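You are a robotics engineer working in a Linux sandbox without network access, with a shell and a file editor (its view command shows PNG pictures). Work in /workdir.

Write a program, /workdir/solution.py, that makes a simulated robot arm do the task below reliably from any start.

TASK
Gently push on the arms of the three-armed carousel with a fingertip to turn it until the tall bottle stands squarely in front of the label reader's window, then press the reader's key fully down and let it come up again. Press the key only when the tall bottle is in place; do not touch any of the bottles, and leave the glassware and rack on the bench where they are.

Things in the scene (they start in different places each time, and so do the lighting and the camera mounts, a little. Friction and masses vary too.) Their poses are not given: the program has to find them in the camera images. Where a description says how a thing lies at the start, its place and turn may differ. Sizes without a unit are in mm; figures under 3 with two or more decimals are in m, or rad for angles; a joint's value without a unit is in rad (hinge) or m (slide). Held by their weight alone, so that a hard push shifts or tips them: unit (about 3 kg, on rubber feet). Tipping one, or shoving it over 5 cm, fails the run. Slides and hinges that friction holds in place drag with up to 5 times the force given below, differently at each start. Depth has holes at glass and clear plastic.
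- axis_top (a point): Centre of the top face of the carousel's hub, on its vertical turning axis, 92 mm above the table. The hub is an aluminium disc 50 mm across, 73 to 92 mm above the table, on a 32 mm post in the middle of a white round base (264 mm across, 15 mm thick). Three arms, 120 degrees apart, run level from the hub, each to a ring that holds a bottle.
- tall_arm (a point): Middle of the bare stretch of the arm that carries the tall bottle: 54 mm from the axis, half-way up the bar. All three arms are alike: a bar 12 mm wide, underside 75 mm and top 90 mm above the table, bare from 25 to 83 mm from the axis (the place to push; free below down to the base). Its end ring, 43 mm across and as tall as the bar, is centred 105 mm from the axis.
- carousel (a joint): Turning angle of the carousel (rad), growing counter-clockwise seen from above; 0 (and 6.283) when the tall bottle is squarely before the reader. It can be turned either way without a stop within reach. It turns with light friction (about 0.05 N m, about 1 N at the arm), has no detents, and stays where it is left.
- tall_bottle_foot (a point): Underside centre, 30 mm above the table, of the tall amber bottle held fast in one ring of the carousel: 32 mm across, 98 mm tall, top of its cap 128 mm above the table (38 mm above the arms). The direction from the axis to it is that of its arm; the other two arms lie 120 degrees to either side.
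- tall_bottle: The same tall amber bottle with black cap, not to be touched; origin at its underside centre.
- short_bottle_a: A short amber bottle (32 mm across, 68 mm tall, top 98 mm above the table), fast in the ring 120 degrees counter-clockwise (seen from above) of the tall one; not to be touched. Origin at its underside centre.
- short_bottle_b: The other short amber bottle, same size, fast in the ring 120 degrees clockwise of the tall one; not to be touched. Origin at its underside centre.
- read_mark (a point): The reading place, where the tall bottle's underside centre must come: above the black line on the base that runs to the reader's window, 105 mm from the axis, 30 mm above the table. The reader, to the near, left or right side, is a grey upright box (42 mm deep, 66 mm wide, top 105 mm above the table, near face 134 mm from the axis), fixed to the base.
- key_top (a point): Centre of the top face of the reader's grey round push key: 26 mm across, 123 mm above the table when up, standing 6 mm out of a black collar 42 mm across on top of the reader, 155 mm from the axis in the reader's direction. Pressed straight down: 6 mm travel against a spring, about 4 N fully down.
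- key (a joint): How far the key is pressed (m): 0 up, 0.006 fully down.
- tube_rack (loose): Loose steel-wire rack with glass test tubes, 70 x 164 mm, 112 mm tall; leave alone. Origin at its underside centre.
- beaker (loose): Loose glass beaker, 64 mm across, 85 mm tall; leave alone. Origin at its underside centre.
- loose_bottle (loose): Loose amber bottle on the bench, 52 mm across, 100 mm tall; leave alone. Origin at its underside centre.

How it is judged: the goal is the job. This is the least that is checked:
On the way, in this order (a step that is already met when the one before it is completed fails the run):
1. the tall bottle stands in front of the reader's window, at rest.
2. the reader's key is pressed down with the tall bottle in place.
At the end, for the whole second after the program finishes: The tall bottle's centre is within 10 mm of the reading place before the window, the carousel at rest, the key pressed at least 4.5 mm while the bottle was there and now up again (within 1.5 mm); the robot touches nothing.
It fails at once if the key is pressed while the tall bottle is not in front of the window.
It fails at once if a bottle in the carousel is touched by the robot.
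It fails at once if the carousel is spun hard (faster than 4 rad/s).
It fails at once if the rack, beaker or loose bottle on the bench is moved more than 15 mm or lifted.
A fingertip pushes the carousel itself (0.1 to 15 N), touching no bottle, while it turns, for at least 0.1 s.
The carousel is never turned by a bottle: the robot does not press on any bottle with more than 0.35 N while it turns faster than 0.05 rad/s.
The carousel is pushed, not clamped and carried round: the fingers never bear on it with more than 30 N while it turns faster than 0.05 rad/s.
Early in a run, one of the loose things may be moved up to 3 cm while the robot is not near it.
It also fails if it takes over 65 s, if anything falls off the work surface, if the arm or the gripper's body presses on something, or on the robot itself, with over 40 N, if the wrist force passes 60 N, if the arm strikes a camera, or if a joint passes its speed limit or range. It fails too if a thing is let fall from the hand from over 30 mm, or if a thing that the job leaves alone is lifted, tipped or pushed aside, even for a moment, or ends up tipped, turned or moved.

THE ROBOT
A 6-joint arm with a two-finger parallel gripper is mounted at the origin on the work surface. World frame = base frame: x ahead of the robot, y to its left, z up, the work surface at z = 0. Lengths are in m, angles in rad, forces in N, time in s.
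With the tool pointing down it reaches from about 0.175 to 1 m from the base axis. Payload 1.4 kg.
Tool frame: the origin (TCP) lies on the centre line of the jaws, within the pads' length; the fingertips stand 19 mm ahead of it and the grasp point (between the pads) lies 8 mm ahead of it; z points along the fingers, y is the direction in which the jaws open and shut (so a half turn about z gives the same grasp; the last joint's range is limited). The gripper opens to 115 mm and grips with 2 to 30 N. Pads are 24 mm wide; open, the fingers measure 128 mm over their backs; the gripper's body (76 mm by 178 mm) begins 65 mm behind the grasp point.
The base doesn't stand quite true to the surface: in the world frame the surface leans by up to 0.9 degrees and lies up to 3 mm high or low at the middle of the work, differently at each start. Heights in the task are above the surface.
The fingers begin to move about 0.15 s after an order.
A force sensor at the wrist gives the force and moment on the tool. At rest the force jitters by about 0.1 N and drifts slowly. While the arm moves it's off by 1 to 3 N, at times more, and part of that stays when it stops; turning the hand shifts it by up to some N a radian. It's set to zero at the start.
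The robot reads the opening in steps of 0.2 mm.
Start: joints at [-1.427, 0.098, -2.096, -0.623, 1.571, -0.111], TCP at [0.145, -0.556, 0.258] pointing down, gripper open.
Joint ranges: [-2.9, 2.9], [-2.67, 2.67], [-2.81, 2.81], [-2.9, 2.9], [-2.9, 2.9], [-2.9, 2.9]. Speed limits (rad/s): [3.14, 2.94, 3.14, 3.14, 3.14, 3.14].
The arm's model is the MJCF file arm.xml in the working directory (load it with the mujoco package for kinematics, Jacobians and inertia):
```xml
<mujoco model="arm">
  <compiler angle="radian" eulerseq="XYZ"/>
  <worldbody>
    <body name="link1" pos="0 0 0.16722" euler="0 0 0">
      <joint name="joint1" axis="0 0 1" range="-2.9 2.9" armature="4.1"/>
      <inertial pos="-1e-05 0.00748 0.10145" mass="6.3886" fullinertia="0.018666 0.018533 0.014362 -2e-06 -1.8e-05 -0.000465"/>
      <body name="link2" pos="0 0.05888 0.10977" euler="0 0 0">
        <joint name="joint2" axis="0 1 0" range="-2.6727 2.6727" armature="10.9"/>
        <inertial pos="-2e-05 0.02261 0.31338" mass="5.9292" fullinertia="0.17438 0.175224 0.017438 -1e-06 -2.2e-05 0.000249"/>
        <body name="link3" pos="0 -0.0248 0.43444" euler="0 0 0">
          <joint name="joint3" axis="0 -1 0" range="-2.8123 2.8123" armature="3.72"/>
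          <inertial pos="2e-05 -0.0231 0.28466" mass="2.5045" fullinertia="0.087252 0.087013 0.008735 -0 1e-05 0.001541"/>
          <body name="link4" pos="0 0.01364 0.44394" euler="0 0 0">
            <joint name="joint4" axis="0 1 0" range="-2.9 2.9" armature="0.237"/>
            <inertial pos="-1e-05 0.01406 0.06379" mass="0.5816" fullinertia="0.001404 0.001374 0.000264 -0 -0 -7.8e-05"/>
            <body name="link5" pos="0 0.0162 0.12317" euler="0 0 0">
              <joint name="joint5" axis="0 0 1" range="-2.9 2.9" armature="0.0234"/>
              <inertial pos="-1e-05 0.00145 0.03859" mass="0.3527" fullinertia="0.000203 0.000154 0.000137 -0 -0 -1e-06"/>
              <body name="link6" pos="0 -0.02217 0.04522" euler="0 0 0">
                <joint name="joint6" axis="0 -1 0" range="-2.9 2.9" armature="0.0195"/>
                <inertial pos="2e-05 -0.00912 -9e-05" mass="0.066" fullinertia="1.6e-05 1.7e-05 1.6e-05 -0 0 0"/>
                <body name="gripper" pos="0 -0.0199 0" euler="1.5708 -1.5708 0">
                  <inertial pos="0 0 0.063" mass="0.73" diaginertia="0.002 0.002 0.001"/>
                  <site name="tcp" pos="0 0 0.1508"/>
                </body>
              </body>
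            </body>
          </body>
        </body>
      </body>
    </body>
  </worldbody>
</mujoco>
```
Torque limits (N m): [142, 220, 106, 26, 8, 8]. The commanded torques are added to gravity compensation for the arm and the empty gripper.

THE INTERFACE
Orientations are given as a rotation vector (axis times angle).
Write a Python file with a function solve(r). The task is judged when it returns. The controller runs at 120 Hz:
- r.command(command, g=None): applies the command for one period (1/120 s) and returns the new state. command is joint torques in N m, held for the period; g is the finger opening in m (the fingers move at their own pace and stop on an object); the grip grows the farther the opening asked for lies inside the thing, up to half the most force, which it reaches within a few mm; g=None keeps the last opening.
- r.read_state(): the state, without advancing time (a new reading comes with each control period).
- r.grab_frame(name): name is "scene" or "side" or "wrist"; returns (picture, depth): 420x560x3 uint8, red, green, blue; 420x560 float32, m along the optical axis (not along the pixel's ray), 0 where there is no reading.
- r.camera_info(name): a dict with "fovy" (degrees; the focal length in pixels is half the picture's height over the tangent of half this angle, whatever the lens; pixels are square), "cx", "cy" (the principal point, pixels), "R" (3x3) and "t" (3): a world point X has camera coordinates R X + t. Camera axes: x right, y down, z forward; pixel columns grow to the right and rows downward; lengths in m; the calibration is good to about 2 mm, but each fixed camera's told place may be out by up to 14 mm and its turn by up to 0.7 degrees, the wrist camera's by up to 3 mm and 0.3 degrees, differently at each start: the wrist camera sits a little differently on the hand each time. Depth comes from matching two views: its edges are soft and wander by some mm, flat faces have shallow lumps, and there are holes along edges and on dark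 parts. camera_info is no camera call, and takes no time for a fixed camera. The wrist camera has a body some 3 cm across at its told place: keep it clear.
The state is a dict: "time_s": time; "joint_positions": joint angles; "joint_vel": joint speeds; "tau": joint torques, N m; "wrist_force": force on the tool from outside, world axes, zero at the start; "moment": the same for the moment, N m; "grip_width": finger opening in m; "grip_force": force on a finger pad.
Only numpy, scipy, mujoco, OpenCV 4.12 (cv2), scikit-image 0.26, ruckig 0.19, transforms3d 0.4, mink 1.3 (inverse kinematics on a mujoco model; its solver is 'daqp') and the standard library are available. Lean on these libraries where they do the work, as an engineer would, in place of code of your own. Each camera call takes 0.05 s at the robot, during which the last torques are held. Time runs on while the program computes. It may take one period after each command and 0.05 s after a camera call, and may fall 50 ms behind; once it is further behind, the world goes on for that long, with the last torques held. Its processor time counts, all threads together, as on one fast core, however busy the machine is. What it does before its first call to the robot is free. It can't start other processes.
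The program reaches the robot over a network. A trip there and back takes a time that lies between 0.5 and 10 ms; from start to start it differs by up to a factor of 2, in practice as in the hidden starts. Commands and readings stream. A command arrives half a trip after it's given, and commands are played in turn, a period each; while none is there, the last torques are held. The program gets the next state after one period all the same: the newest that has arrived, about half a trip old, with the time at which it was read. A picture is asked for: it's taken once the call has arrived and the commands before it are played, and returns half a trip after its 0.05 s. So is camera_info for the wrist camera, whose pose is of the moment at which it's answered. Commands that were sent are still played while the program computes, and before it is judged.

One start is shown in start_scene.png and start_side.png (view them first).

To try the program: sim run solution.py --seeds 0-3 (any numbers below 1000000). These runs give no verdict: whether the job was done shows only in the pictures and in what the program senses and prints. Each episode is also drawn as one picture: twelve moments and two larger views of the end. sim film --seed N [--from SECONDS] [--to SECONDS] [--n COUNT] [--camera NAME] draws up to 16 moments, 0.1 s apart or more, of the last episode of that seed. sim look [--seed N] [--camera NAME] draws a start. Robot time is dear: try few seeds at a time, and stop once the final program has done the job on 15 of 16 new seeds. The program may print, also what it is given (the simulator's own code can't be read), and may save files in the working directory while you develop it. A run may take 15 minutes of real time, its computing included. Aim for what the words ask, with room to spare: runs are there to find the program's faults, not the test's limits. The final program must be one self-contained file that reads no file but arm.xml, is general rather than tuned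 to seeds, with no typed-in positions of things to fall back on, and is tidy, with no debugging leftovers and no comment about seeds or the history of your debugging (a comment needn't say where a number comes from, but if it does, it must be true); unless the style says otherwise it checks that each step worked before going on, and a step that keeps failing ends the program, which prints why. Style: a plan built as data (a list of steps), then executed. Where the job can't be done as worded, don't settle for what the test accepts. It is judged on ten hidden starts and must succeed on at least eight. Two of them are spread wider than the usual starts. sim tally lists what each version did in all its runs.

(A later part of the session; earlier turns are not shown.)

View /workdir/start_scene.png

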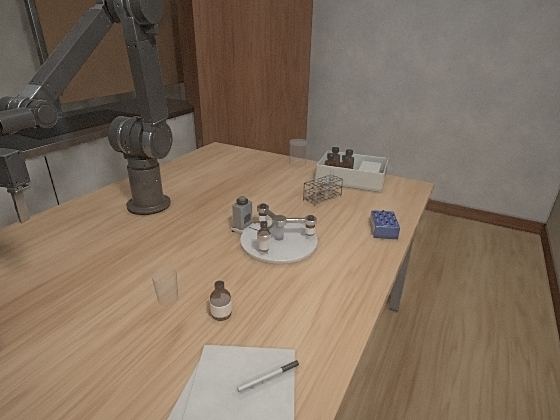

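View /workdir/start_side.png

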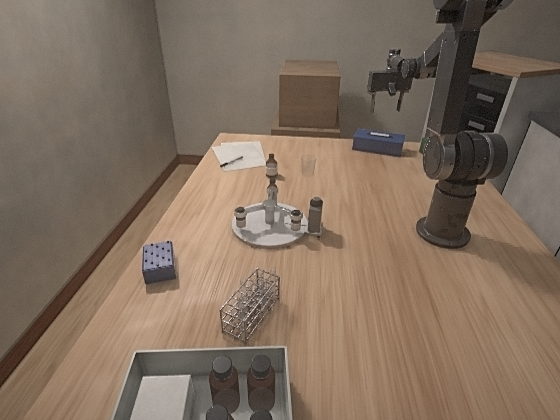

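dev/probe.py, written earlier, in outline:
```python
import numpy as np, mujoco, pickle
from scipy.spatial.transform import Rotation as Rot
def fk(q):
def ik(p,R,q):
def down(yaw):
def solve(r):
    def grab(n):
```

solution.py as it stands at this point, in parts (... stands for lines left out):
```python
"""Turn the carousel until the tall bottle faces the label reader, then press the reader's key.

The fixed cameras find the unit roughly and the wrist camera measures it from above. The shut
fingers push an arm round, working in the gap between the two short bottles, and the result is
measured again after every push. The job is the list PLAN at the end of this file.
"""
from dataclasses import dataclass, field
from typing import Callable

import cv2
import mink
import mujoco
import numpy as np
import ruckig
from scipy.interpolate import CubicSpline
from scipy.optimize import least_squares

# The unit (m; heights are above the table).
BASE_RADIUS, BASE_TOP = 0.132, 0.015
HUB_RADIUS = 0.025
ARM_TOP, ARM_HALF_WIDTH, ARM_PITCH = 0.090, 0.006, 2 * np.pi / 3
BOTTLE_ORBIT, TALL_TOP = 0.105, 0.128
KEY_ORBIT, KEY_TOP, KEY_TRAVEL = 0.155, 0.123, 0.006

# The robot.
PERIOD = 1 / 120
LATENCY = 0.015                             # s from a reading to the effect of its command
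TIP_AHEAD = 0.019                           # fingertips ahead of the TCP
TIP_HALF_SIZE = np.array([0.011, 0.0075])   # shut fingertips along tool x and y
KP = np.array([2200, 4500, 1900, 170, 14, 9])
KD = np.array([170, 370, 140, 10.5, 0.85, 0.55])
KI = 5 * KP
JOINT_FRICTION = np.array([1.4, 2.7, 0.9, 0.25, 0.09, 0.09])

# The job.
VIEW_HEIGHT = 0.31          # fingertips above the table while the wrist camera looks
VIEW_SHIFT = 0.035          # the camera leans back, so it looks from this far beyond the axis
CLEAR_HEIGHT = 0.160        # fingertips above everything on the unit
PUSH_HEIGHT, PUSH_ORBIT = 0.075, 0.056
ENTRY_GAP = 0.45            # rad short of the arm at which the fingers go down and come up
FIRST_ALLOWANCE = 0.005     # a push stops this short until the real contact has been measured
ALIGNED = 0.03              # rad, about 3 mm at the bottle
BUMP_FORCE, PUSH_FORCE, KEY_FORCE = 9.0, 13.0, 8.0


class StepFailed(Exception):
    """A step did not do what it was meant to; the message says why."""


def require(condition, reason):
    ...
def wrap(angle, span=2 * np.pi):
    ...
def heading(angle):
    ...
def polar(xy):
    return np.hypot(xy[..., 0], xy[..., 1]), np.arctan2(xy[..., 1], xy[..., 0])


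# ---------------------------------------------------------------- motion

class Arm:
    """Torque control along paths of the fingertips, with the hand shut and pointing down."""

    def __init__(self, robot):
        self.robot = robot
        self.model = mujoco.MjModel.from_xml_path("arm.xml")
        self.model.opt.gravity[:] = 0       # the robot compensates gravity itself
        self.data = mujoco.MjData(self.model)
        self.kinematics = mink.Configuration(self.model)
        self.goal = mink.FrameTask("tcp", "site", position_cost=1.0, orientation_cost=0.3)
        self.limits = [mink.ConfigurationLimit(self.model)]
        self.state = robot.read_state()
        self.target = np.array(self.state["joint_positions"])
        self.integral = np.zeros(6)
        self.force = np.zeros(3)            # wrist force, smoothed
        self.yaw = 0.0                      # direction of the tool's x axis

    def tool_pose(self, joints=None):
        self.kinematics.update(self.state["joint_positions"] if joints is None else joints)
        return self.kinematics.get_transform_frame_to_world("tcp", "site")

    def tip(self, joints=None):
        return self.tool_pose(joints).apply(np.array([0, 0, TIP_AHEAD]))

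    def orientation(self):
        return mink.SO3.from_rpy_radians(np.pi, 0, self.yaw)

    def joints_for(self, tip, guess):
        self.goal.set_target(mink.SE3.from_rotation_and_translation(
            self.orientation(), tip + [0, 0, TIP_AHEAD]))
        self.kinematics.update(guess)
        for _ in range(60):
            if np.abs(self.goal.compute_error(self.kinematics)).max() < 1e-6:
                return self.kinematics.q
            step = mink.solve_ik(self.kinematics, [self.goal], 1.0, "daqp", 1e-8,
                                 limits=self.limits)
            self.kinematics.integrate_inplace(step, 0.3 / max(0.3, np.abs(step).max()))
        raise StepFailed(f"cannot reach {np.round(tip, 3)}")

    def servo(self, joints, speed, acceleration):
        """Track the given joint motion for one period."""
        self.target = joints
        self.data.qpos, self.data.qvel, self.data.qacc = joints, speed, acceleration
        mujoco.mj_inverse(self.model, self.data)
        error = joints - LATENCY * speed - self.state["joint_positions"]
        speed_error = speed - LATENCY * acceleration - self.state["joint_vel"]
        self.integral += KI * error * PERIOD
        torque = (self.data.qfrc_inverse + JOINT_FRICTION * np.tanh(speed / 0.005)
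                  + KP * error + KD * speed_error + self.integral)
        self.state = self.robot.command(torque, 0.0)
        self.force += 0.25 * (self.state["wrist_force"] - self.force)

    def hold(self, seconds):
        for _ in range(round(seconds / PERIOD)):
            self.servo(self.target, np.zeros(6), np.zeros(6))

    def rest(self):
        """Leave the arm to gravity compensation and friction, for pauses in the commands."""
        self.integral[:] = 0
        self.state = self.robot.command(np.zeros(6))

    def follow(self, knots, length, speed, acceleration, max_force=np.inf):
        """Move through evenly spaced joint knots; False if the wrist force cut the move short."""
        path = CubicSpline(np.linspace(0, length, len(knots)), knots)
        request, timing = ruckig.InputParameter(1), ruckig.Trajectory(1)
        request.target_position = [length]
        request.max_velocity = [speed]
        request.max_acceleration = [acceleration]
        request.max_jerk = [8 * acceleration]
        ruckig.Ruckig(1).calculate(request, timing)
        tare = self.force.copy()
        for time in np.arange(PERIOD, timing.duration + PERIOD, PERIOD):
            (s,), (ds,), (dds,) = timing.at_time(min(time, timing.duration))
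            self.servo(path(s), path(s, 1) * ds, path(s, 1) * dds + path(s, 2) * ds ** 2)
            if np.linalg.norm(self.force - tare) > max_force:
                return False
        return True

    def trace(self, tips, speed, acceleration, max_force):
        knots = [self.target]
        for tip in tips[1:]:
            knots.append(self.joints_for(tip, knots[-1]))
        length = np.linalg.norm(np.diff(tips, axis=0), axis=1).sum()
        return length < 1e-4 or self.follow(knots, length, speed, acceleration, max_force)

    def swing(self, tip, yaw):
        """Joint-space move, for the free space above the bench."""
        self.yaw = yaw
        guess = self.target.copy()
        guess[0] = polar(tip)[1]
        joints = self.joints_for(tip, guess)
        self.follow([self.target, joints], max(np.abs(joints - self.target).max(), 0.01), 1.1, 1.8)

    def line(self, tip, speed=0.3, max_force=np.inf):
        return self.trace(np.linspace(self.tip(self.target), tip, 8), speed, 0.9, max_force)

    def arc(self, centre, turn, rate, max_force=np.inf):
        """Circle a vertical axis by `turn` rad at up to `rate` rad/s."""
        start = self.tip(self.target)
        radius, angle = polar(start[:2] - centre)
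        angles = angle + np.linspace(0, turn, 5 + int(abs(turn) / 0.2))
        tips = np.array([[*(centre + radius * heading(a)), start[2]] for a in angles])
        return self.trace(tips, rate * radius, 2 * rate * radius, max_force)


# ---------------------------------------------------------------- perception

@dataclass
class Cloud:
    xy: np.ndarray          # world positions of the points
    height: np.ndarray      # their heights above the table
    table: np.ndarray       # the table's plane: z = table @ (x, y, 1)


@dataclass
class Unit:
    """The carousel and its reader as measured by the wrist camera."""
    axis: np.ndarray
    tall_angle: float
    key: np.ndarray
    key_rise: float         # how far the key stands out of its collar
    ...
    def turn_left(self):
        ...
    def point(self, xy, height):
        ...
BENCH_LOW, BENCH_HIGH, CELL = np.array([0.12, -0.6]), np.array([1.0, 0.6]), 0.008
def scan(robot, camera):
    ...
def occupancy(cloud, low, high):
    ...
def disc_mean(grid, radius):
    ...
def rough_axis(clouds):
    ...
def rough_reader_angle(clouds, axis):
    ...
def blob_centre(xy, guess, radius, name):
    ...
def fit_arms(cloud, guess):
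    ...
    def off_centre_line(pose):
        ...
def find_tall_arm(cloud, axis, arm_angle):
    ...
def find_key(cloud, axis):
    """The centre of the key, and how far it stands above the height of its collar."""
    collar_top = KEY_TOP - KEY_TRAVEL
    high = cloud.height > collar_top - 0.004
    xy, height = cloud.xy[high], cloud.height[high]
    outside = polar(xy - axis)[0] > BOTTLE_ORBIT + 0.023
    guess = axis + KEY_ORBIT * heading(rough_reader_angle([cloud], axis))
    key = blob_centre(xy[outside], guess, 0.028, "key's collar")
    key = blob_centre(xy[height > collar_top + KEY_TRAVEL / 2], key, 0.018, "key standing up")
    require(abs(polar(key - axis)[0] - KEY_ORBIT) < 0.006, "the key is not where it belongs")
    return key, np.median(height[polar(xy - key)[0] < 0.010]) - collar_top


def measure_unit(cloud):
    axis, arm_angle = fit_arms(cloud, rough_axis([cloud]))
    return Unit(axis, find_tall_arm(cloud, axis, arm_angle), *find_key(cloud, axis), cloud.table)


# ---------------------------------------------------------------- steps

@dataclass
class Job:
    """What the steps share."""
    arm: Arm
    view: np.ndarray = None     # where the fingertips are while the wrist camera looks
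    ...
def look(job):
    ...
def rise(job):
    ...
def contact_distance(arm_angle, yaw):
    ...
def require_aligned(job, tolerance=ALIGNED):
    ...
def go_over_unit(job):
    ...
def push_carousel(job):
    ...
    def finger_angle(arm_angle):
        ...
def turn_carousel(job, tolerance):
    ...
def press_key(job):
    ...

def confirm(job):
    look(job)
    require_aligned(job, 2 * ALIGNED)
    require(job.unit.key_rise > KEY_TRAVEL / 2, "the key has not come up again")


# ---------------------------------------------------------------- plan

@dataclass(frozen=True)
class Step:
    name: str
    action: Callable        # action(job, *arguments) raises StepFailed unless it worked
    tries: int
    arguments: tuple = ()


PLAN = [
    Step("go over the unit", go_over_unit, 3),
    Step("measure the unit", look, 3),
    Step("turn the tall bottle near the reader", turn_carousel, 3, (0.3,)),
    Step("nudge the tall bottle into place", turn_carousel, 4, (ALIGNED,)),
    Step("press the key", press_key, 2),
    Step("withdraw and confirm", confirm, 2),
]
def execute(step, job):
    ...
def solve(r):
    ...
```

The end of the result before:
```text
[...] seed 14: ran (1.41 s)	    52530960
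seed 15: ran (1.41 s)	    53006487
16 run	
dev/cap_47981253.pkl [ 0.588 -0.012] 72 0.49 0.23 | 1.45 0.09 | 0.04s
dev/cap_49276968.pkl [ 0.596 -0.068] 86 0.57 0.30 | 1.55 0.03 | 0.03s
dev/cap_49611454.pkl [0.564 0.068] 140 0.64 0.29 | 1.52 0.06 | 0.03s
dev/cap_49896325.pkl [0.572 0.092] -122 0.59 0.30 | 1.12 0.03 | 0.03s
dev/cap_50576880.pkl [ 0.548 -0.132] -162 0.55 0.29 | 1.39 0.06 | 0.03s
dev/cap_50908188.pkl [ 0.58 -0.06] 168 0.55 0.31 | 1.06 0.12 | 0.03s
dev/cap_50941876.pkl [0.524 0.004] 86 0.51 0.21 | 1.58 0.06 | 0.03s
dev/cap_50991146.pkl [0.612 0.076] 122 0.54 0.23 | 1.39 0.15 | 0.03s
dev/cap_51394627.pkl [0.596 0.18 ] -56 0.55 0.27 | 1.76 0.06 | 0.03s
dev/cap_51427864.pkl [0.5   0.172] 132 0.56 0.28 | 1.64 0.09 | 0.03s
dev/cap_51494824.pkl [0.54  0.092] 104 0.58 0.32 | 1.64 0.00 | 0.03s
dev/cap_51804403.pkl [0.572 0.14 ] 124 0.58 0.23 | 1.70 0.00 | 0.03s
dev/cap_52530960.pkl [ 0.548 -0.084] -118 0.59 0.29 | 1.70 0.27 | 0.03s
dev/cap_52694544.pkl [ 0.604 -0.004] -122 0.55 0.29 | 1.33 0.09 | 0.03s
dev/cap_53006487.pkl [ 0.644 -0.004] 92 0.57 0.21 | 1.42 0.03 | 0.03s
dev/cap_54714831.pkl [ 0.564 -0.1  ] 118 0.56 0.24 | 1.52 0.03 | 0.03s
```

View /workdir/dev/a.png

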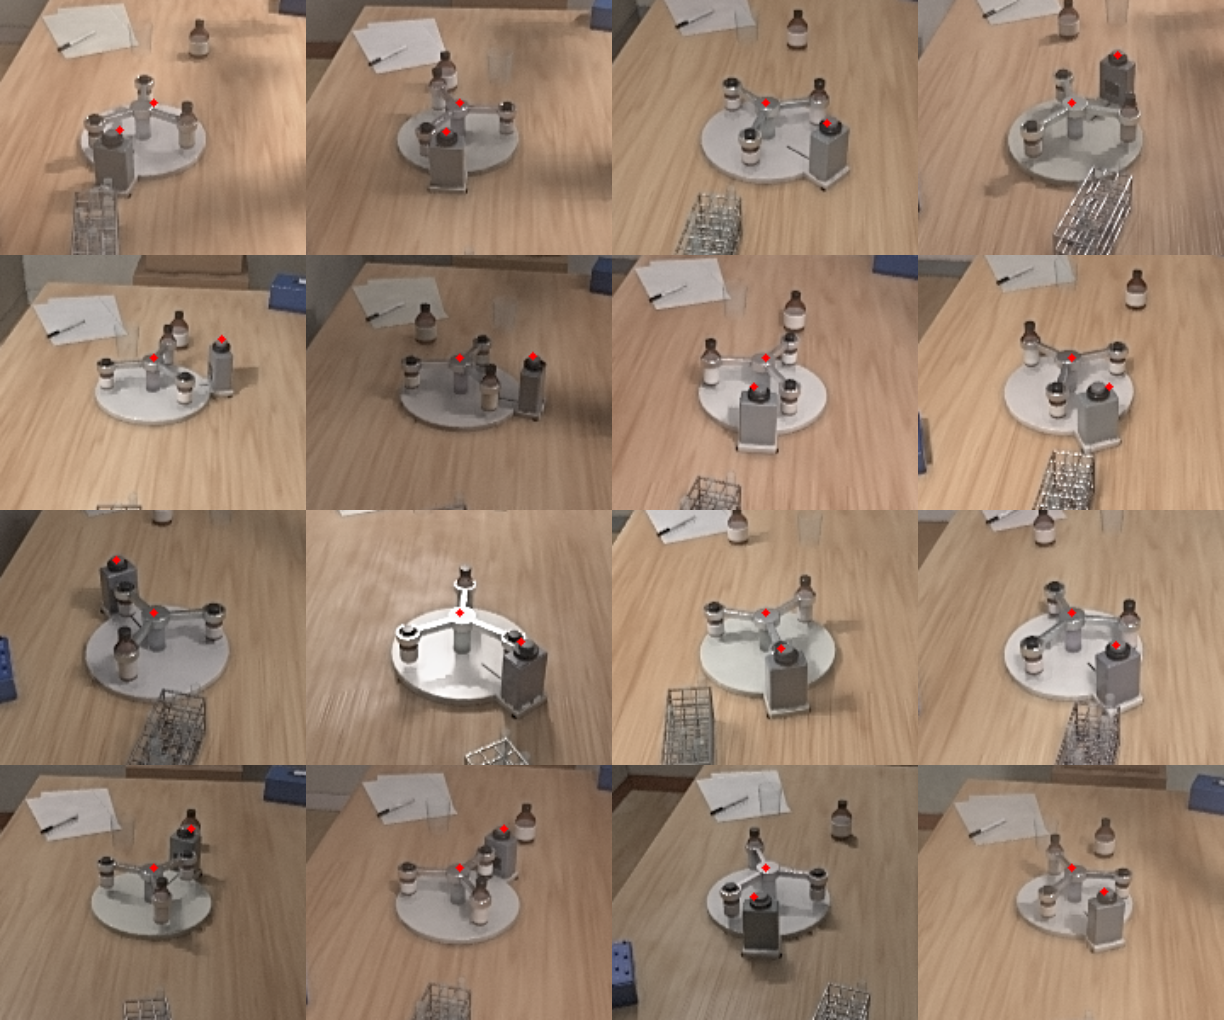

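```bash
cd /workdir; cat > dev/tail.py <<'E'

import pickle
_LOG=[];_FR=[];_EV=[]
_servo=Arm.servo
def _s(self,j,v,a):
    _servo(self,j,v,a); s=self.state
    _LOG.append(np.r_[s['time_s'],j,v,s['joint_positions'],s['joint_vel'],s['wrist_force']])
Arm.servo=_s
_mu=measure_unit
def measure_unit(c):
    u=_mu(c); print('t=%.1f axis'%_LOG[-1][0],(u.axis*1000).round(1),'key',(u.key*1000).round(1),'orbit %.1f rise %.1f left %.3f'%(polar(u.key-u.axis)[0]*1000,u.key_rise*1000,u.turn_left))
    _EV.append((_LOG[-1][0],dict(u.__dict__))); return u
_pc=push_carousel
def push_carousel(job):
    _pc(job); print('  allowance',{k:round(float(v)*1000,1) for k,v in job.allowance.items()})
class _R:
    def __init__(s,r): s.r=r; s.command=r.command; s.read_state=r.read_state
    def grab_frame(s,n): f=s.r.grab_frame(n); _FR.append([n,f]); return f
    def camera_info(s,n): c=s.r.camera_info(n); _FR[-1].append(c); return c
_solve=solve
def solve(r):
    try: _solve(_R(r))
    finally:
        k='%08d'%int(abs(_FR[0][2]['t'][0])*1e8); print(k)
        pickle.dump((np.array(_LOG),_FR,_EV),open(f'dev/run_{k}.pkl','wb'))
E
cat solution.py dev/tail.py > dev/dbg.py; sim run dev/dbg.py --seeds 0-1
```

```text
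seed 0: ran (38.12 s)
  peaks (forces smoothed over 0.04 s; joint_speed as a share of its limit): {'wrist_N': 13.13, 'joint_speed': 0.35}
  printed:
    t=2.6 axis [528.6   5.1] key [525.9 159.1] orbit 154.1 rise 10.4 left 1.546
    t=13.0 axis [526.4 -10.2] key [524.7 143.1] orbit 153.3 rise 10.4 left -0.163
      allowance {1: -0.7, -1: 5.0}
    t=21.7 axis [526.5 -10.7] key [524.6 142.8] orbit 153.5 rise 10.5 left -0.053
      allowance {1: -0.7, -1: 1.8}
    nudge the tall bottle into place, try 1 of 4: the tall bottle is 3.0 degrees off the reader
    t=29.7 axis [526.4 -10.5] key [524.4 143. ] orbit 153.5 rise 10.6 left -0.008
      allowance {1: -0.7, -1: 2.0}
    t=36.5 axis [526.4 -10.6] key [524.4 142.7] orbit 153.3 rise 10.4 left -0.008
    Done: tall bottle 0.9 mm from the reading place, key pressed and up again.
    50941876
seed 1: ran (31.8 s)
  peaks (forces smoothed over 0.04 s; joint_speed as a share of its limit): {'wrist_N': 11.64, 'joint_speed': 0.35}
  printed:
    t=2.8 axis [615.8 176.3] key [702.5  49.6] orbit 153.6 rise 10.0 left -2.186
    t=14.4 axis [615.5 176.3] key [702.4  49.9] orbit 153.3 rise 9.9 left -0.182
      allowance {1: 5.0, -1: -5.0}
    t=23.1 axis [615.8 176.3] key [702.7  50. ] orbit 153.3 rise 9.9 left -0.004
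      allowance {1: 5.0, -1: -5.0}
    t=30.2 axis [615.7 176.3] key [702.1  49.9] orbit 153.1 rise 10.0 left -0.009
    Done: tall bottle 0.9 mm from the reading place, key pressed and up again.
    51394627
seed 0 drawn, picture: /workdir/pics/film_19_0.png
seed 1 drawn, picture: /workdir/pics/film_19_1.png
2 run
```

```bash
cd /workdir; cat > dev/t2.py <<'E'
import sys,glob,pickle,time; sys.path.insert(0,'.'); sys.path.insert(0,'dev')
from solution import *
from probe import fk
np.set_printoptions(precision=1,suppress=True,linewidth=200)
class R:
    def __init__(s,f): s.f=f
    def grab_frame(s,n): return s.f[1]
    def camera_info(s,n): return s.f[2]
def tip(q):
    p,M,_=fk(q); return p+M[:,2]*.019
if __name__=='__main__':
  T=[]
  for k in ('50941876','51394627'):
    L,FR,EV=pickle.load(open(f'dev/run_{k}.pkl','rb'))
    for f in (FR[2],FR[-1]):
        c=scan(R(f),''); u=measure_unit(c); r=polar(c.xy-u.key)[0]*1000
        print('profile',np.array([np.median(c.height[(r>=a)&(r<a+2)&(c.height>.1)])*1000 for a in range(0,28,2)]))
    T.append(np.hstack([FR[i][1][0][...,::-1] for i in (2,3,-1)]))
    if k=='50941876':
      for l in L[(L[:,0]>2.5)&(L[:,0]<12)][::24]: print('%.2f'%l[0],tip(l[13:19])*1000,(tip(l[13:19])-tip(l[1:7]))*1000,l[25:28])
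    u=Unit(**EV[-2][1]); kp=u.point(u.key,0)
    for l in L[(L[:,0]>EV[-2][0]+1.5)&(L[:,0]<EV[-1][0]-1.3)][::10]: print('%.2f'%l[0],(tip(l[13:19])-kp)*1000,(tip(l[13:19])-tip(l[1:7]))*1000,l[25:28])
  cv2.imwrite('dev/a.png',np.vstack(T))
E
python dev/t2.py; sim film --seed 0 --from 2 --to 5 --n 12 --camera side
```

View /workdir/dev/a.png

```text
profile [127.6 127.3 127.5 127.4 127.4 125.6 119.9 117.7 117.3 114.6 106.7 105.9 105.3 105.1]
profile [127.4 127.6 127.5 127.5 127.2 125.1 118.7 117.7 117.5 113.4 107.4 106.1 105.5 105.3]
2.51 [479.6  18.6 310.1] [0.  0.1 0.1] [-1.9 -0.8 -0.4]
2.77 [479.3  17.9 306.6] [-0.1  0.2  0.5] [-1.1 -0.1 -0.4]
2.98 [478.2  12.6 274.7] [0.1 0.3 1.9] [-1.1 -0.9  0.9]
3.17 [475.8   3.1 217.4] [0.1 0.3 2.1] [-2.1 -1.2 -1.3]
3.38 [474.   -4.1 173.7] [-0.1  0.1  0.7] [-2.4 -1.6 -1.2]
3.58 [473.7  -5.8 163.3] [-0.   0.  -0.3] [-1.8 -0.6 -0.1]
3.77 [473.7  -5.8 156.6] [-0.   0.   0.8] [-1.5 -1.3  1. ]
3.98 [473.8  -5.8 133. ] [ 0.  -0.   0.9] [-2.1 -0.9 -0.1]
4.17 [473.7  -5.8 108.9] [-0.   0.   0.8] [-1.7 -1.8  0.3]
4.38 [473.7  -5.8  85.5] [ 0.  -0.   0.7] [-2.7  0.2 -0.3]
4.58 [473.8  -5.8  78.4] [ 0.  -0.  -0.2] [-1.7 -0.7  0.2]
4.78 [473.8  -6.8  78.5] [-0.2  0.1 -0.2] [-2.  -1.   0.1]
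4.97 [475.1 -11.1  78.8] [-0.   0.2  0.2] [-1.8 -0.9 -0.1]
5.17 [477.6 -18.   78.6] [-0.1  0.2  0. ] [-2.1 -1.8 -0.5]
5.38 [480.5 -23.5  78.6] [-0.1  0.1 -0. ] [-1.9 -0.4  0. ]
5.58 [482.  -25.8  78.7] [ 0.1 -0.   0.1] [-1.8 -0.7 -0. ]
5.78 [482.1 -25.8  78.7] [0.  0.1 0.1] [-1.8 -0.7 -0. ]
5.97 [482.7 -27.1  78.5] [-0.1  0.  -0.1] [-1.6 -0.9  0.2]
6.17 [484.9 -29.9  78.5] [-0.2  0.1 -0.1] [-2.1 -0.7  0.5]
6.38 [488.5 -34.   78.6] [-0.1  0.1 -0. ] [-1.5 -0.7 -0.2]
6.58 [492.6 -37.8  78.6] [-0.1  0.1 -0. ] [-2.4 -0.9 -0.1]
6.78 [497.1 -41.2  78.6] [-0.2  0.1  0. ] [-2.1 -0.8 -0.2]
6.97 [501.3 -43.7  78.3] [-0.7  0.5 -0.3] [-8.   0.4  5.3]
7.17 [506.6 -46.3  78.3] [-0.5  0.3 -0.3] [-8.   0.7  4.1]
7.38 [511.9 -48.2  78.3] [-0.5  0.3 -0.3] [-7.3  1.2  2.8]
7.58 [517.1 -49.4  78.3] [-0.7  0.5 -0.4] [-9.5  2.1  3.3]
7.78 [522.8 -49.8  78.2] [-0.5  0.9 -0.4] [-10.4   2.6   3.1]
7.97 [528.4 -49.4  78.1] [-0.5  1.5 -0.5] [-11.8   3.    2.5]
8.18 [534.  -50.5  78.2] [-0.6  0.1 -0.4] [-10.4   1.5  -0. ]
8.38 [539.2 -52.5  78.5] [-0.8 -2.8 -0.1] [-10.1  -0.6  -0.4]
8.57 [544.9 -51.6  78.8] [-0.6 -3.3  0.2] [-9.4 -1.2 -0.8]
8.78 [550.3 -49.7  79. ] [-0.4 -3.4  0.3] [-8.1 -2.   0. ]
8.97 [555.4 -47.3  79. ] [-0.4 -3.4  0.3] [-8.7 -3.3  1. ]
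9.18 [559.6 -44.4  78.9] [-0.3 -3.1  0.3] [-8.1 -3.3  0.6]
9.38 [562.2 -41.2  78.9] [ 0.  -1.4  0.2] [-7.5 -3.5  0.8]
9.57 [562.8 -40.   78.9] [ 0.1 -0.6  0.3] [-6.9 -4.  -0.1]
9.78 [562.8 -40.   78.9] [ 0.1 -0.6  0.2] [-6.8 -4.1  0.1]
9.97 [562.8 -40.   78.9] [ 0.2 -0.5  0.2] [-6.7 -4.3  0.2]
10.18 [562.3 -39.8  79. ] [1.1 0.6 0.4] [-0.7 -4.4 -1.6]
10.38 [560.2 -39.1  79.8] [2.6 3.7 1.1] [ 6.8 -4.2 -6.8]
10.57 [556.4 -38.4  79.7] [2.6 6.6 1. ] [ 7.8 -2.1 -3.7]
10.78 [554.6 -39.   79.8] [2.7 6.9 1.2] [ 9.1 -1.3 -1.1]
10.97 [549.1 -46.5  77.5] [-2.8 -0.6 -2.1] [-1.8 -1.2 -0.6]
11.18 [550.  -48.2  99.9] [-1.9 -2.3 -2.5] [-3.4 -0.  -1. ]
11.38 [551.3 -47.6 140.4] [-0.6 -1.7 -1.4] [-1.7 -1.6  0.3]
11.57 [551.8 -46.1 162.3] [-0.1 -0.2  0.1] [-1.7 -0.7  0.4]
11.78 [551.4 -45.6 164.4] [ 0.3 -0.4  0. ] [-1.5 -1.5 -0.3]
11.97 [540.4 -35.9 186.1] [ 0.7 -0.9 -1.5] [-0.7 -2.  -1.1]
31.21 [  0.    0.2 146.5] [0.  0.2 0.6] [-1.5 -0.6  0.6]
31.29 [ -0.    0.1 141.4] [-0.   0.1  0.4] [-2.   0.4 -0.6]
31.38 [ -0.1   0.1 136.4] [-0.1  0.1  0.4] [-2.1 -0.8 -0.4]
31.46 [ -0.    0.1 132.7] [-0.   0.1  0.2] [-2.2 -0.4  0.1]
31.54 [  0.    0.2 132. ] [ 0.   0.2 -0. ] [-1.8 -0.6  0.2]
31.62 [  0.    0.2 132. ] [ 0.   0.2 -0. ] [-1.9 -0.6  0.3]
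31.71 [  0.    0.1 132. ] [ 0.   0.1 -0. ] [-1.9 -0.6  0.1]
31.79 [  0.1   0.1 132. ] [ 0.1  0.1 -0. ] [-1.8 -0.6  0.1]
31.88 [  0.1   0.  131.9] [0.1 0.  0. ] [-1.8 -0.5  0.4]
31.96 [  0.   -0.  131.5] [ 0.  -0.   0.1] [-1.9 -0.5  0.1]
32.04 [ -0.   -0.  130.9] [-0.  -0.   0.1] [-1.6 -0.3  0.2]
32.12 [ -0.   -0.  130.2] [-0.  -0.   0.1] [-1.8 -0.5  0.3]
32.21 [ -0.   -0.  129.6] [-0. -0.  0.] [-1.7 -0.8  0.1]
32.29 [ -0.   -0.  129.1] [-0. -0.  0.] [-1.5 -0.7 -0.1]
32.38 [ -0.   -0.  128.5] [-0. -0.  0.] [-1.8 -0.7  0.2]
32.46 [  0.   -0.  127.9] [ 0.  -0.   0.1] [-1.9 -0.5  0.4]
32.54 [ -0.   -0.  127.3] [-0. -0.  0.] [-1.8 -0.7  0.2]
32.62 [  0.   -0.  126.7] [ 0.  -0.   0.1] [-1.7 -0.9  0.2]
32.71 [  0.   -0.  126.2] [ 0.  -0.   0.1] [-1.6 -0.8  0.3]
32.79 [  0.   -0.  125.6] [ 0. -0.  0.] [-1.9 -0.9  0.7]
32.88 [  0.  -0. 125.] [ 0.  -0.   0.1] [-2.6 -1.   1.1]
32.96 [  0.    0.  124.5] [0.  0.  0.1] [-2.8 -0.8  1.5]
33.04 [  0.    0.  123.9] [0.  0.  0.1] [-3.  -0.6  1.8]
33.12 [  0.    0.  123.3] [0.  0.  0.1] [-3.2 -0.2  2.1]
33.21 [  0.    0.  122.7] [0.  0.  0.1] [-2.8 -0.2  2.4]
33.29 [  0.1   0.  122.1] [0.1 0.  0.1] [-3.3 -0.   2.8]
33.38 [  0.1   0.  121.6] [0.1 0.  0.1] [-3.7 -0.5  3.1]
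33.46 [  0.1   0.  121. ] [0.1 0.  0.1] [-3.6 -0.2  3.1]
33.54 [  0.1   0.  120.4] [0.1 0.  0.1] [-4.  -0.6  3.5]
33.62 [  0.1   0.  119.8] [0.1 0.  0.1] [-4.  -0.2  3.7]
33.71 [  0.1   0.1 119.2] [0.1 0.1 0.1] [-4.2 -0.5  4.1]
33.79 [  0.2   0.1 119. ] [0.2 0.1 0.2] [-9.1 -1.5 10.7]
33.88 [  0.2   0.1 119. ] [0.2 0.1 0.2] [-9.1 -1.5 10.8]
33.96 [  0.2   0.1 119. ] [0.2 0.1 0.2] [-9.1 -1.5 10.9]
34.04 [  0.2   0.1 119. ] [0.2 0.1 0.2] [-9.1 -1.5 10.9]
34.12 [  0.1   0.1 119.2] [ 0.1  0.1 -0.1] [-4.1 -0.8  3.7]
34.21 [  0.    0.  121.1] [ 0.   0.  -0.5] [-2.5 -0.9  2.7]
34.29 [ -0.    0.  123.6] [-0.   0.  -0.5] [-1.4 -1.2  1.5]
34.38 [ -0.2  -0.  126. ] [-0.2 -0.  -0.6] [-1.8 -0.9  0.3]
34.46 [ -0.6  -0.1 128.2] [-0.6 -0.1 -0.9] [-1.7 -0.6 -0.2]
34.54 [ -0.5  -0.  130.8] [-0.5 -0.  -0.7] [-2.2 -0.   0.7]
34.62 [ -0.4  -0.  131.7] [-0.4 -0.  -0.3] [-1.8 -0.6  0.2]
34.71 [ -0.3  -0.  132.4] [-0.3 -0.  -0.3] [-1.9 -0.9 -0.3]
34.79 [  0.1   0.  136.9] [ 0.1  0.  -0.5] [-1.1  0.  -0.3]
34.88 [  0.1   0.  145.2] [ 0.1  0.  -0.9] [-2.4  1.1  0.6]
34.96 [ -0.    0.  153.9] [-0.   0.  -0.8] [-2.1 -1.3  0.2]
35.04 [ -0.    0.  159.2] [-0.   0.  -0.2] [-1.5 -0.6 -0.1]
35.12 [  0.    0.  160.3] [0.  0.  0.3] [-1.5 -0.8  0. ]
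35.21 [  0.   -0.4 160.7] [0.2 0.  0.2] [-1.5 -0.5 -0.2]
profile [126.6 127.  127.1 127.3 126.8 124.7 119.3 117.4 116.9 113.9 107.3 105.3 105.  105. ]
profile [127.1 127.1 127.2 127.  126.9 125.4 119.9 117.4 116.5 111.7 106.2 105.4 105.1 105.1]
24.60 [  0.1   0.  155.6] [0.1 0.  0.6] [-0.5  1.8  0.1]
24.68 [  0.1   0.  150.7] [0.1 0.  0.7] [ 0.3  2.3 -0. ]
24.77 [  0.1   0.  145.5] [0.1 0.  0.5] [ 1.2  1.7 -0.7]
24.85 [ -0.    0.  140.4] [-0.   0.   0.4] [0.1 1.9 0.6]
24.93 [ -0.    0.  135.4] [-0.   0.   0.4] [ 0.4  1.9 -0.2]
25.02 [  0.    0.  132.4] [0.  0.  0.1] [ 0.2  1.5 -0.2]
25.10 [  0.1   0.  132. ] [0.1 0.  0. ] [0.3 1.8 0.3]
25.18 [  0.1   0.  132. ] [0.1 0.  0. ] [0.2 1.9 0.2]
25.27 [  0.1   0.  132. ] [0.1 0.  0. ] [0.2 1.8 0.3]
25.35 [  0.1   0.  132. ] [0.1 0.  0. ] [0.1 1.8 0.2]
25.43 [  0.1   0.  131.9] [0.1 0.  0.1] [0.1 1.9 0.6]
25.52 [  0.    0.  131.3] [0.  0.  0.1] [ 0.   2.  -0.3]
25.60 [ -0.   -0.  130.7] [-0.  -0.   0.1] [0.1 1.9 0.1]
25.68 [ -0.   -0.2 130.1] [-0.  -0.2  0.1] [0.3 1.8 0. ]
25.77 [ -0.   -0.2 129.5] [-0.  -0.2  0. ] [ 0.1  2.1 -0. ]
25.85 [ -0.   -0.2 128.9] [-0.  -0.2  0. ] [0.4 2.1 0.3]
25.93 [ -0.   -0.1 128.3] [-0.  -0.1  0. ] [0.1 2.1 0.2]
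26.02 [ -0.   -0.1 127.8] [-0.  -0.1  0. ] [0.1 1.8 0.3]
26.10 [  0.   -0.1 127.2] [ 0.  -0.1  0.1] [0.4 1.8 0.1]
26.18 [ -0.   -0.1 126.6] [-0.  -0.1  0.1] [0.1 1.8 0. ]
26.27 [ -0.   -0.1 126. ] [-0.  -0.1  0. ] [ 0.3  1.7 -0. ]
26.35 [ -0.   -0.1 125.4] [-0.  -0.1  0. ] [ 0.2  1.6 -0.1]
26.43 [  0.   -0.1 124.9] [ 0.  -0.1  0.1] [-0.9  1.7  1. ]
26.52 [  0.   -0.1 124.4] [ 0.  -0.1  0.1] [-0.9  1.8  1.4]
26.60 [  0.   -0.1 123.8] [ 0.  -0.1  0.1] [-1.4  2.   1.6]
26.68 [  0.   -0.1 123.2] [ 0.  -0.1  0.1] [-1.6  1.7  2.3]
26.77 [  0.   -0.1 122.6] [ 0.  -0.1  0.1] [-1.8  1.4  2.8]
26.85 [  0.   -0.1 122. ] [ 0.  -0.1  0.1] [-2.3  1.6  2.9]
26.93 [  0.   -0.1 121.4] [ 0.  -0.1  0.1] [-2.2  1.8  3.2]
27.02 [  0.   -0.1 120.8] [ 0.  -0.1  0.1] [-2.3  1.8  3.4]
27.10 [  0.   -0.1 120.3] [ 0.  -0.1  0.1] [-2.8  1.5  3.5]
27.18 [  0.   -0.1 119.7] [ 0.  -0.1  0.1] [-3.1  1.5  3.8]
27.27 [  0.   -0.1 119.1] [ 0.  -0.1  0.1] [-4.4  1.6  6.2]
27.35 [  0.1  -0.1 119. ] [ 0.1 -0.1  0.2] [-7.2  1.8  9.5]
27.43 [  0.1  -0.1 119. ] [ 0.1 -0.1  0.2] [-7.1  1.8  9.1]
27.52 [  0.1  -0.1 119. ] [ 0.1 -0.1  0.2] [-7.1  1.8  9.2]
27.60 [  0.1  -0.1 119. ] [ 0.1 -0.1  0.2] [-7.1  1.8  9.2]
27.68 [  0.   -0.1 119.4] [ 0.  -0.1 -0.2] [-2.   1.6  3.7]
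27.77 [  0.   -0.1 121.4] [ 0.  -0.1 -0.7] [-1.3  1.8  2.6]
27.85 [  0.   -0.1 123.9] [ 0.  -0.1 -0.7] [-0.2  1.9  1.6]
27.93 [ -0.2  -0.1 126.4] [-0.2 -0.1 -0.7] [0.  1.8 0.1]
28.02 [ -0.4  -0.1 128.8] [-0.4 -0.1 -0.8] [0.2 2.  0.3]
28.10 [ -0.3  -0.1 131.2] [-0.3 -0.1 -0.6] [0.5 2.1 0.5]
28.18 [ -0.3  -0.1 131.6] [-0.3 -0.1 -0.4] [ 0.1  1.9 -0.1]
28.27 [ -0.2  -0.1 132.8] [-0.2 -0.1 -0.4] [-0.1  1.4 -0.7]
28.35 [  0.1  -0.1 138.4] [ 0.1 -0.1 -0.6] [ 0.9  1.4 -0.8]
28.43 [  0.1  -0.1 147.1] [ 0.1 -0.1 -0.9] [ 0.2  1.1 -0.6]
28.52 [ -0.   -0.1 155.4] [-0.  -0.1 -0.6] [1.  1.7 1.6]
28.60 [ -0.   -0.1 159.6] [-0.  -0.1 -0.1] [0.1 1.4 0.4]
28.68 [ -0.   -0.1 160.2] [-0.  -0.1  0.2] [ 0.   2.  -0.3]
28.77 [ -0.5   0.4 160.9] [ 0.3 -0.2  0.1] [0.7 1.8 0.4]
28.85 [ -3.8   3.  164.2] [ 0.7 -0.4 -0.2] [ 0.9  0.9 -0. ]
picture: /workdir/pics/part_0_0.png
```

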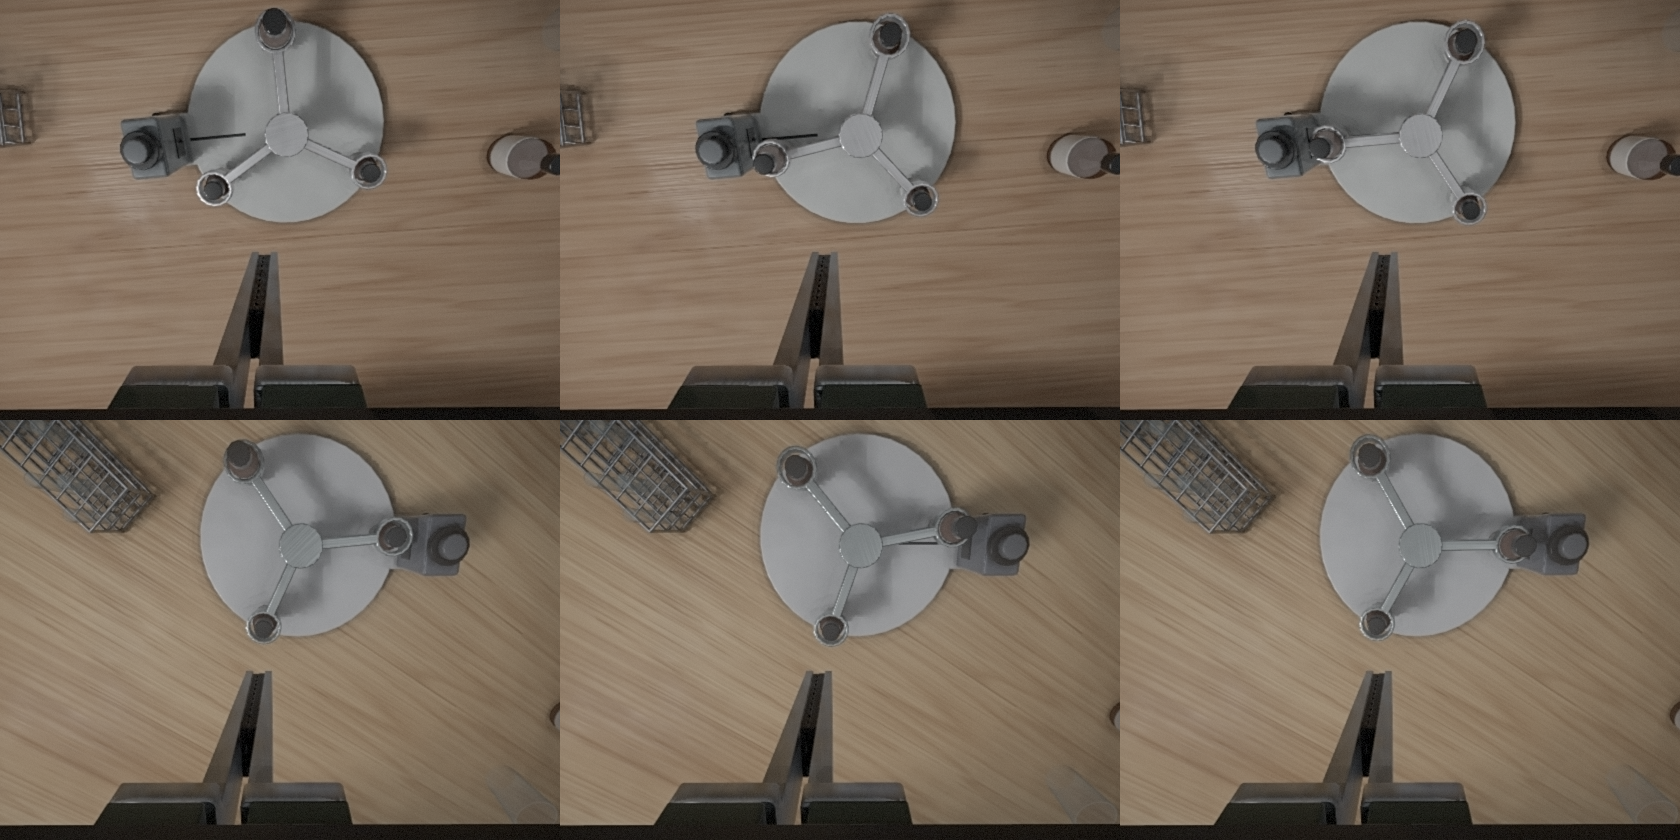

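```bash
cd /workdir; cat > dev/edit.py <<'E'
s=open('solution.py').read()
def rep(a,b):
    global s
    assert s.count(a)==1,a
    s=s.replace(a,b)
rep('''measured again after every push. The job is the list PLAN at the end of this file.''','''measured again after every push. Since the unit can be moved while the hand is away, it is checked
from close by before each contact. The job is the list PLAN at the end of this file.''')
rep("HUB_RADIUS = 0.025","HUB_RADIUS, RING_RADIUS = 0.025, 0.0215")
rep("KEY_ORBIT, KEY_TOP, KEY_TRAVEL = 0.155, 0.123, 0.006","KEY_ORBIT, KEY_TRAVEL, COLLAR_TOP = 0.155, 0.006, 0.117")
rep("VIEW_HEIGHT = 0.31 ","VIEW_HEIGHT = 0.33 ")
rep("VIEW_SHIFT = 0.035","VIEW_SHIFT = 0.045")
rep("BUMP_FORCE, PUSH_FORCE, KEY_FORCE = 9.0, 13.0, 8.0","""BUMP_FORCE, PUSH_FORCE = 9.0, 13.0      # N at which a descent or a push is given up
TOUCH_FORCE, STOP_FORCE = 1.0, 7.5      # N that mark the top of the key and, beyond that, its stop""")
rep("key_rise: float         # how far the key stands out of its collar","key_height: float")
rep('''    """The centre of the key, and how far it stands above the height of its collar."""
    collar_top = KEY_TOP - KEY_TRAVEL
''','''    """The centre and the height of the key's top face."""
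''')
rep("< 0.010]) - collar_top","< 0.009])")
s=s.replace("collar_top","COLLAR_TOP")
a=s.index("# ---------------------------------------------------------------- steps"); b=s.index("# ---------------------------------------------------------------- plan")
s=s[:a]+'''def mismatch(cloud, unit, fingers):
    """Share of the carousel's visible top that lies outside its outline as last measured."""
    tops = cloud.xy[np.abs(cloud.height - ARM_TOP) < 0.004]
    radius, angle = polar(tops[polar(tops - fingers)[0] > 0.025] - unit.axis)
    within = radius < BOTTLE_ORBIT + RING_RADIUS
    if within.sum() < 200:
        return 1.0
    radius = radius[within]
    along, across = radius * heading(wrap(angle[within] - unit.tall_angle, ARM_PITCH))
    outside = np.min([radius - HUB_RADIUS, np.abs(across) - ARM_HALF_WIDTH,
                      np.hypot(along - BOTTLE_ORBIT, across) - RING_RADIUS], axis=0)
    return np.mean(outside > 0.003)


# ---------------------------------------------------------------- steps

@dataclass
class Job:
    """What the steps share."""
    arm: Arm
    view_axis: np.ndarray = None    # where the wrist camera expects the axis
    view_offset: np.ndarray = None  # from there to the fingertips while the camera looks
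    unit: Unit = None               # the latest measurement; None once it is out of date
    key_up_height: float = None     # the key's height before it was pressed
    # Per turning direction: the real distance between fingers and arm at contact less the modelled.
    allowance: dict = field(default_factory=lambda: {1: FIRST_ALLOWANCE, -1: FIRST_ALLOWANCE})


def wrist_scan(arm):
    arm.hold(0.25)
    arm.rest()
    return scan(arm.robot, "wrist")


def survey(job):
    """The unit's state, measured from a well-centred view unless it is still known."""
    if job.unit is None:
        for _ in range(3):
            job.arm.line(np.array([*(job.view_axis + job.view_offset), VIEW_HEIGHT]))
            cloud = wrist_scan(job.arm)
            axis, arm_angle = fit_arms(cloud, rough_axis([cloud]))
            if np.linalg.norm(axis - job.view_axis) < 0.015:
                break
            job.view_axis = axis
        job.unit = Unit(axis, find_tall_arm(cloud, axis, arm_angle), *find_key(cloud, axis),
                        cloud.table)
    return job.unit


@contextmanager
def reaching_down(job, xy, height):
    """Lower the fingertips into the unit, checking that it has not moved; lift them afterwards."""
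    arm, unit = job.arm, job.unit
    job.unit = None

    def require_unmoved():
        require(mismatch(wrist_scan(arm), unit, xy) < 0.08, "the unit has moved")

    arm.line(unit.point(xy, CLEAR_HEIGHT))
    require_unmoved()
    try:
        require(arm.line(unit.point(xy, height), 0.12, BUMP_FORCE),
                "the fingers met something on the way down")
        require_unmoved()
        yield
    finally:
        arm.line(unit.point(arm.tip(arm.target)[:2], CLEAR_HEIGHT), 0.2)


def contact_distance(arm_angle, yaw):
    """Modelled distance from the fingers' centre to the centre line of an arm they touch."""
    return ARM_HALF_WIDTH + TIP_HALF_SIZE @ np.abs(heading(arm_angle + np.pi / 2 - yaw))


def require_aligned(unit, tolerance):
    miss = abs(unit.turn_left)
    require(miss < tolerance, f"the tall bottle is {np.degrees(miss):.1f} degrees off the reader")


def go_over_unit(job):
    """Find the unit with the fixed cameras and bring the wrist camera over it."""
    arm = job.arm
    arm.rest()
    clouds = [scan(arm.robot, camera) for camera in ("scene", "side")]
    axis = job.view_axis = rough_axis(clouds)
    outward = polar(axis)[1]
    # The reader is put to one side of the wrist picture, where the fingers cannot hide it.
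    arm.yaw = outward + wrap(rough_reader_angle(clouds, axis) + np.pi / 2 - outward, np.pi)
    info = arm.robot.camera_info("wrist")
    camera_on_tool = arm.tool_pose().inverse().apply(-info["t"] @ info["R"])
    job.view_offset = VIEW_SHIFT * heading(arm.yaw) - arm.orientation().apply(camera_on_tool)[:2]
    view = np.array([*(axis + job.view_offset), VIEW_HEIGHT])
    arm.swing(view)
    arm.hold(0.2)
    require(np.linalg.norm(arm.tip() - view) < 0.01, "the hand did not reach the viewpoint")
    require(arm.state["grip_width"] < 0.002, "the fingers did not shut")


def push_carousel(job):
    """Push once, the short way round, on the arm ahead of the gap between the short bottles."""
    arm, unit = job.arm, survey(job)
    way = 1 if unit.turn_left > 0 else -1
    start = unit.tall_angle - way * ARM_PITCH

    def finger_angle(arm_angle):
        distance = contact_distance(arm_angle, arm.yaw) + job.allowance[way]
        return arm_angle - way * np.arcsin(distance / PUSH_ORBIT)

    entry = finger_angle(start) - way * ENTRY_GAP
    near = finger_angle(start) - way * 0.06
    end = finger_angle(start + unit.turn_left)
    with reaching_down(job, unit.axis + PUSH_ORBIT * heading(entry), PUSH_HEIGHT):
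        free = (arm.arc(unit.axis, near - entry, 1.0, PUSH_FORCE) and
                arm.arc(unit.axis, end - near, np.clip(abs(unit.turn_left), 0.15, 0.5), PUSH_FORCE))
        if free:
            arm.hold(0.3)
        reached = arm.tip()[:2]
        arm.arc(unit.axis, -way * ENTRY_GAP / 2, 0.8)
        require(free, "the carousel resists too much")

    now = survey(job).tall_angle - way * ARM_PITCH
    gap = way * (unit.axis - reached) @ heading(now + np.pi / 2)
    allowance = gap - contact_distance(now, arm.yaw)
    if abs(wrap(now - start)) < 0.01:       # the arm was not reached: go farther next time
        allowance -= 0.0015
    job.allowance[way] = np.clip(allowance, -0.012, 0.012)


def turn_carousel(job, tolerance):
    if abs(survey(job).turn_left) >= tolerance:
        push_carousel(job)
    require_aligned(survey(job), tolerance)


def press_key(job):
    """Feel for the key, press it until it bears on its stop, and let it come up."""
    arm, unit = job.arm, survey(job)
    require_aligned(unit, STILL_ALIGNED)
    job.key_up_height = unit.key_height
    above = unit.key_height + 0.007
    below_stop = unit.point(unit.key, COLLAR_TOP - 0.009)
    with reaching_down(job, unit.key, above):
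        arm.hold(0.2)
        require(not arm.line(below_stop, 0.006, TOUCH_FORCE), "the key was not felt")
        top = arm.tip()[2]
        stopped = not arm.line(below_stop, 0.006, STOP_FORCE)
        arm.hold(0.3)
        travel = top - arm.tip()[2]
        arm.line(unit.point(unit.key, above), 0.03)
    require(stopped, "the key's stop was not felt")
    require(travel > 0.75 * KEY_TRAVEL, f"the key went down only {1000 * travel:.1f} mm")


def confirm(job):
    job.unit = None
    unit = survey(job)
    require_aligned(unit, STILL_ALIGNED)
    require(unit.key_height > job.key_up_height - 0.0015, "the key has not come up again")


'''+s[b:]
rep('''def measure_unit(cloud):
    axis, arm_angle = fit_arms(cloud, rough_axis([cloud]))
    return Unit(axis, find_tall_arm(cloud, axis, arm_angle), *find_key(cloud, axis), cloud.table)


''','')
rep("from dataclasses","from contextlib import contextmanager\nfrom dataclasses")
rep("about 3 mm at the bottle\n","about 3 mm at the bottle\nSTILL_ALIGNED = 0.045       # the same with room for noise, when it is measured again\n")
rep('''def swing(self, tip, yaw):''','def swing(self, tip):')
rep("        self.yaw = yaw\n","")
rep('"measure the unit", look','"measure the unit", survey')
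rep("turn_carousel, 3, (0.3,)","turn_carousel, 4, (0.35,)")
rep("press_key, 2","press_key, 3")
open('solution.py','w').write(s)
s=open('dev/tail.py').read()
rep('''_mu=measure_unit
def measure_unit(c):
    u=_mu(c);''','''_mm=mismatch
def mismatch(c,u,f):
    m=_mm(c,u,f); _FR[-1].append((dict(u.__dict__),f)); print('  mm %.3f'%m,end=''); return m
_mu=survey
def survey(c):
    if c.unit is not None: return c.unit
    u=_mu(c);''')
rep("u.key_rise","u.key_height"); rep("'t=%.1f","' t=%.1f")
open('dev/tail.py','w').write(s)
E
python dev/edit.py && cat solution.py dev/tail.py > dev/dbg.py; sim run dev/dbg.py --seeds 0,2,3,6,12
```

```text
seed 0: ran (35.58 s)
  peaks (forces smoothed over 0.04 s; joint_speed as a share of its limit): {'wrist_N': 12.97, 'joint_speed': 0.35}
  printed:
      mm 0.468turn the tall bottle near the reader, try 1 of 4: the unit has moved
     t=5.9 axis [531.6 -12.2] key [527.9 141.8] orbit 154.0 rise 127.3 left 1.557
      mm 0.000  mm 0.003 t=16.9 axis [531.6 -12.1] key [527.4 141.8] orbit 154.0 rise 127.5 left 0.119
      allowance {1: -0.8, -1: 5.0}
      mm 0.001  mm 0.009 t=25.9 axis [531.6 -11.8] key [527.9 140.8] orbit 152.7 rise 127.4 left 0.009
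      allowance {1: -0.7, -1: 5.0}
      mm 0.001  mm 0.001 t=34.0 axis [531.4 -11.8] key [527.8 141.6] orbit 153.4 rise 127.3 left 0.007
    Done: tall bottle 0.7 mm from the reading place, key pressed and up again.
    50941876
seed 2: ran (21.87 s)
  peaks (forces smoothed over 0.04 s; joint_speed as a share of its limit): {'wrist_N': 0.93, 'joint_speed': 0.35}
  printed:
      mm 0.000  mm 1.000turn the tall bottle near the reader, try 1 of 4: the unit has moved
     t=7.4 axis [617.5  71.6] key [547.3 207. ] orbit 152.5 rise 127.4 left 2.634
      mm 0.000  mm 1.000turn the tall bottle near the reader, try 2 of 4: the unit has moved
     t=12.1 axis [617.7  71.1] key [547.2 207.4] orbit 153.5 rise 127.3 left 2.630
      mm 0.001  mm 1.000turn the tall bottle near the reader, try 3 of 4: the unit has moved
     t=16.9 axis [617.8  71.2] key [547.1 207.3] orbit 153.4 rise 127.5 left 2.634
      mm 0.000  mm 1.000turn the tall bottle near the reader, try 4 of 4: the unit has moved
    Stopped: could not turn the tall bottle near the reader.
    50991146
seed 3: ran (35.38 s)
  peaks (forces smoothed over 0.04 s; joint_speed as a share of its limit): {'wrist_N': 3.02, 'joint_speed': 0.35}
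  printed:
      mm 0.000  mm 0.002 t=13.1 axis [ 576.3 -148.1] key [ 427.3 -186. ] orbit 153.8 rise 127.3 left -0.121
      allowance {1: 5.0, -1: -2.5}
      mm 0.001  mm 0.004 t=22.1 axis [ 576.4 -148.2] key [ 426.7 -186.1] orbit 154.4 rise 127.2 left -0.002
      allowance {1: 5.0, -1: -2.8}
      mm 0.000  mm 1.000press the key, try 1 of 3: the unit has moved
     t=26.5 axis [ 576.5 -148.5] key [ 426.8 -186. ] orbit 154.3 rise 127.3 left -0.006
      mm 0.001  mm 1.000press the key, try 2 of 3: the unit has moved
     t=30.9 axis [ 576.1 -148.2] key [ 427.1 -186.2] orbit 153.8 rise 127.2 left -0.001
      mm 0.000  mm 1.000press the key, try 3 of 3: the unit has moved
    Stopped: could not press the key.
    50576880
seed 6: ran (33.82 s)
  peaks (forces smoothed over 0.04 s; joint_speed as a share of its limit): {'wrist_N': 13.91, 'joint_speed': 0.35}
  printed:
      mm 0.507turn the tall bottle near the reader, try 1 of 4: the unit has moved
     t=6.3 axis [602.5 -73.6] key [452.5 -39.4] orbit 153.8 rise 128.0 left 0.666
      mm 0.000  mm 0.007 t=15.5 axis [602.8 -73.8] key [452.2 -39.3] orbit 154.5 rise 128.1 left 0.078
      allowance {1: -0.1, -1: 5.0}
      mm 0.001  mm 0.005 t=24.2 axis [602.8 -73.8] key [452.  -39.7] orbit 154.6 rise 128.0 left 0.018
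      allowance {1: -0.2, -1: 5.0}
      mm 0.001  mm 0.001 t=32.2 axis [603.  -73.8] key [452.3 -39.6] orbit 154.6 rise 127.9 left 0.019
    Done: tall bottle 2.0 mm from the reading place, key pressed and up again.
    50908188
seed 12: ran (34.52 s)
  peaks (forces smoothed over 0.04 s; joint_speed as a share of its limit): {'wrist_N': 14.12, 'joint_speed': 0.35}
  printed:
      mm 0.001  mm 0.014 t=16.0 axis [476.4 188.3] key [369.5 299.4] orbit 154.2 rise 127.8 left -0.071
      allowance {1: 5.0, -1: 1.3}
      mm 0.000  mm 0.008 t=24.6 axis [476.6 188.2] key [369.8 299.6] orbit 154.4 rise 127.3 left -0.004
      allowance {1: 5.0, -1: 1.0}
      mm 0.001  mm 0.001 t=32.9 axis [476.1 188.2] key [369.6 299.4] orbit 154.0 rise 127.7 left 0.000
    Done: tall bottle 0.0 mm from the reading place, key pressed and up again.
    51427864
seed 0 drawn, picture: /workdir/pics/film_24_0.png
seed 2 drawn, picture: /workdir/pics/film_24_2.png
seed 3 drawn, picture: /workdir/pics/film_24_3.png
seed 6 drawn, picture: /workdir/pics/film_24_6.png
seed 12 drawn, picture: /workdir/pics/film_24_12.png
5 run
```

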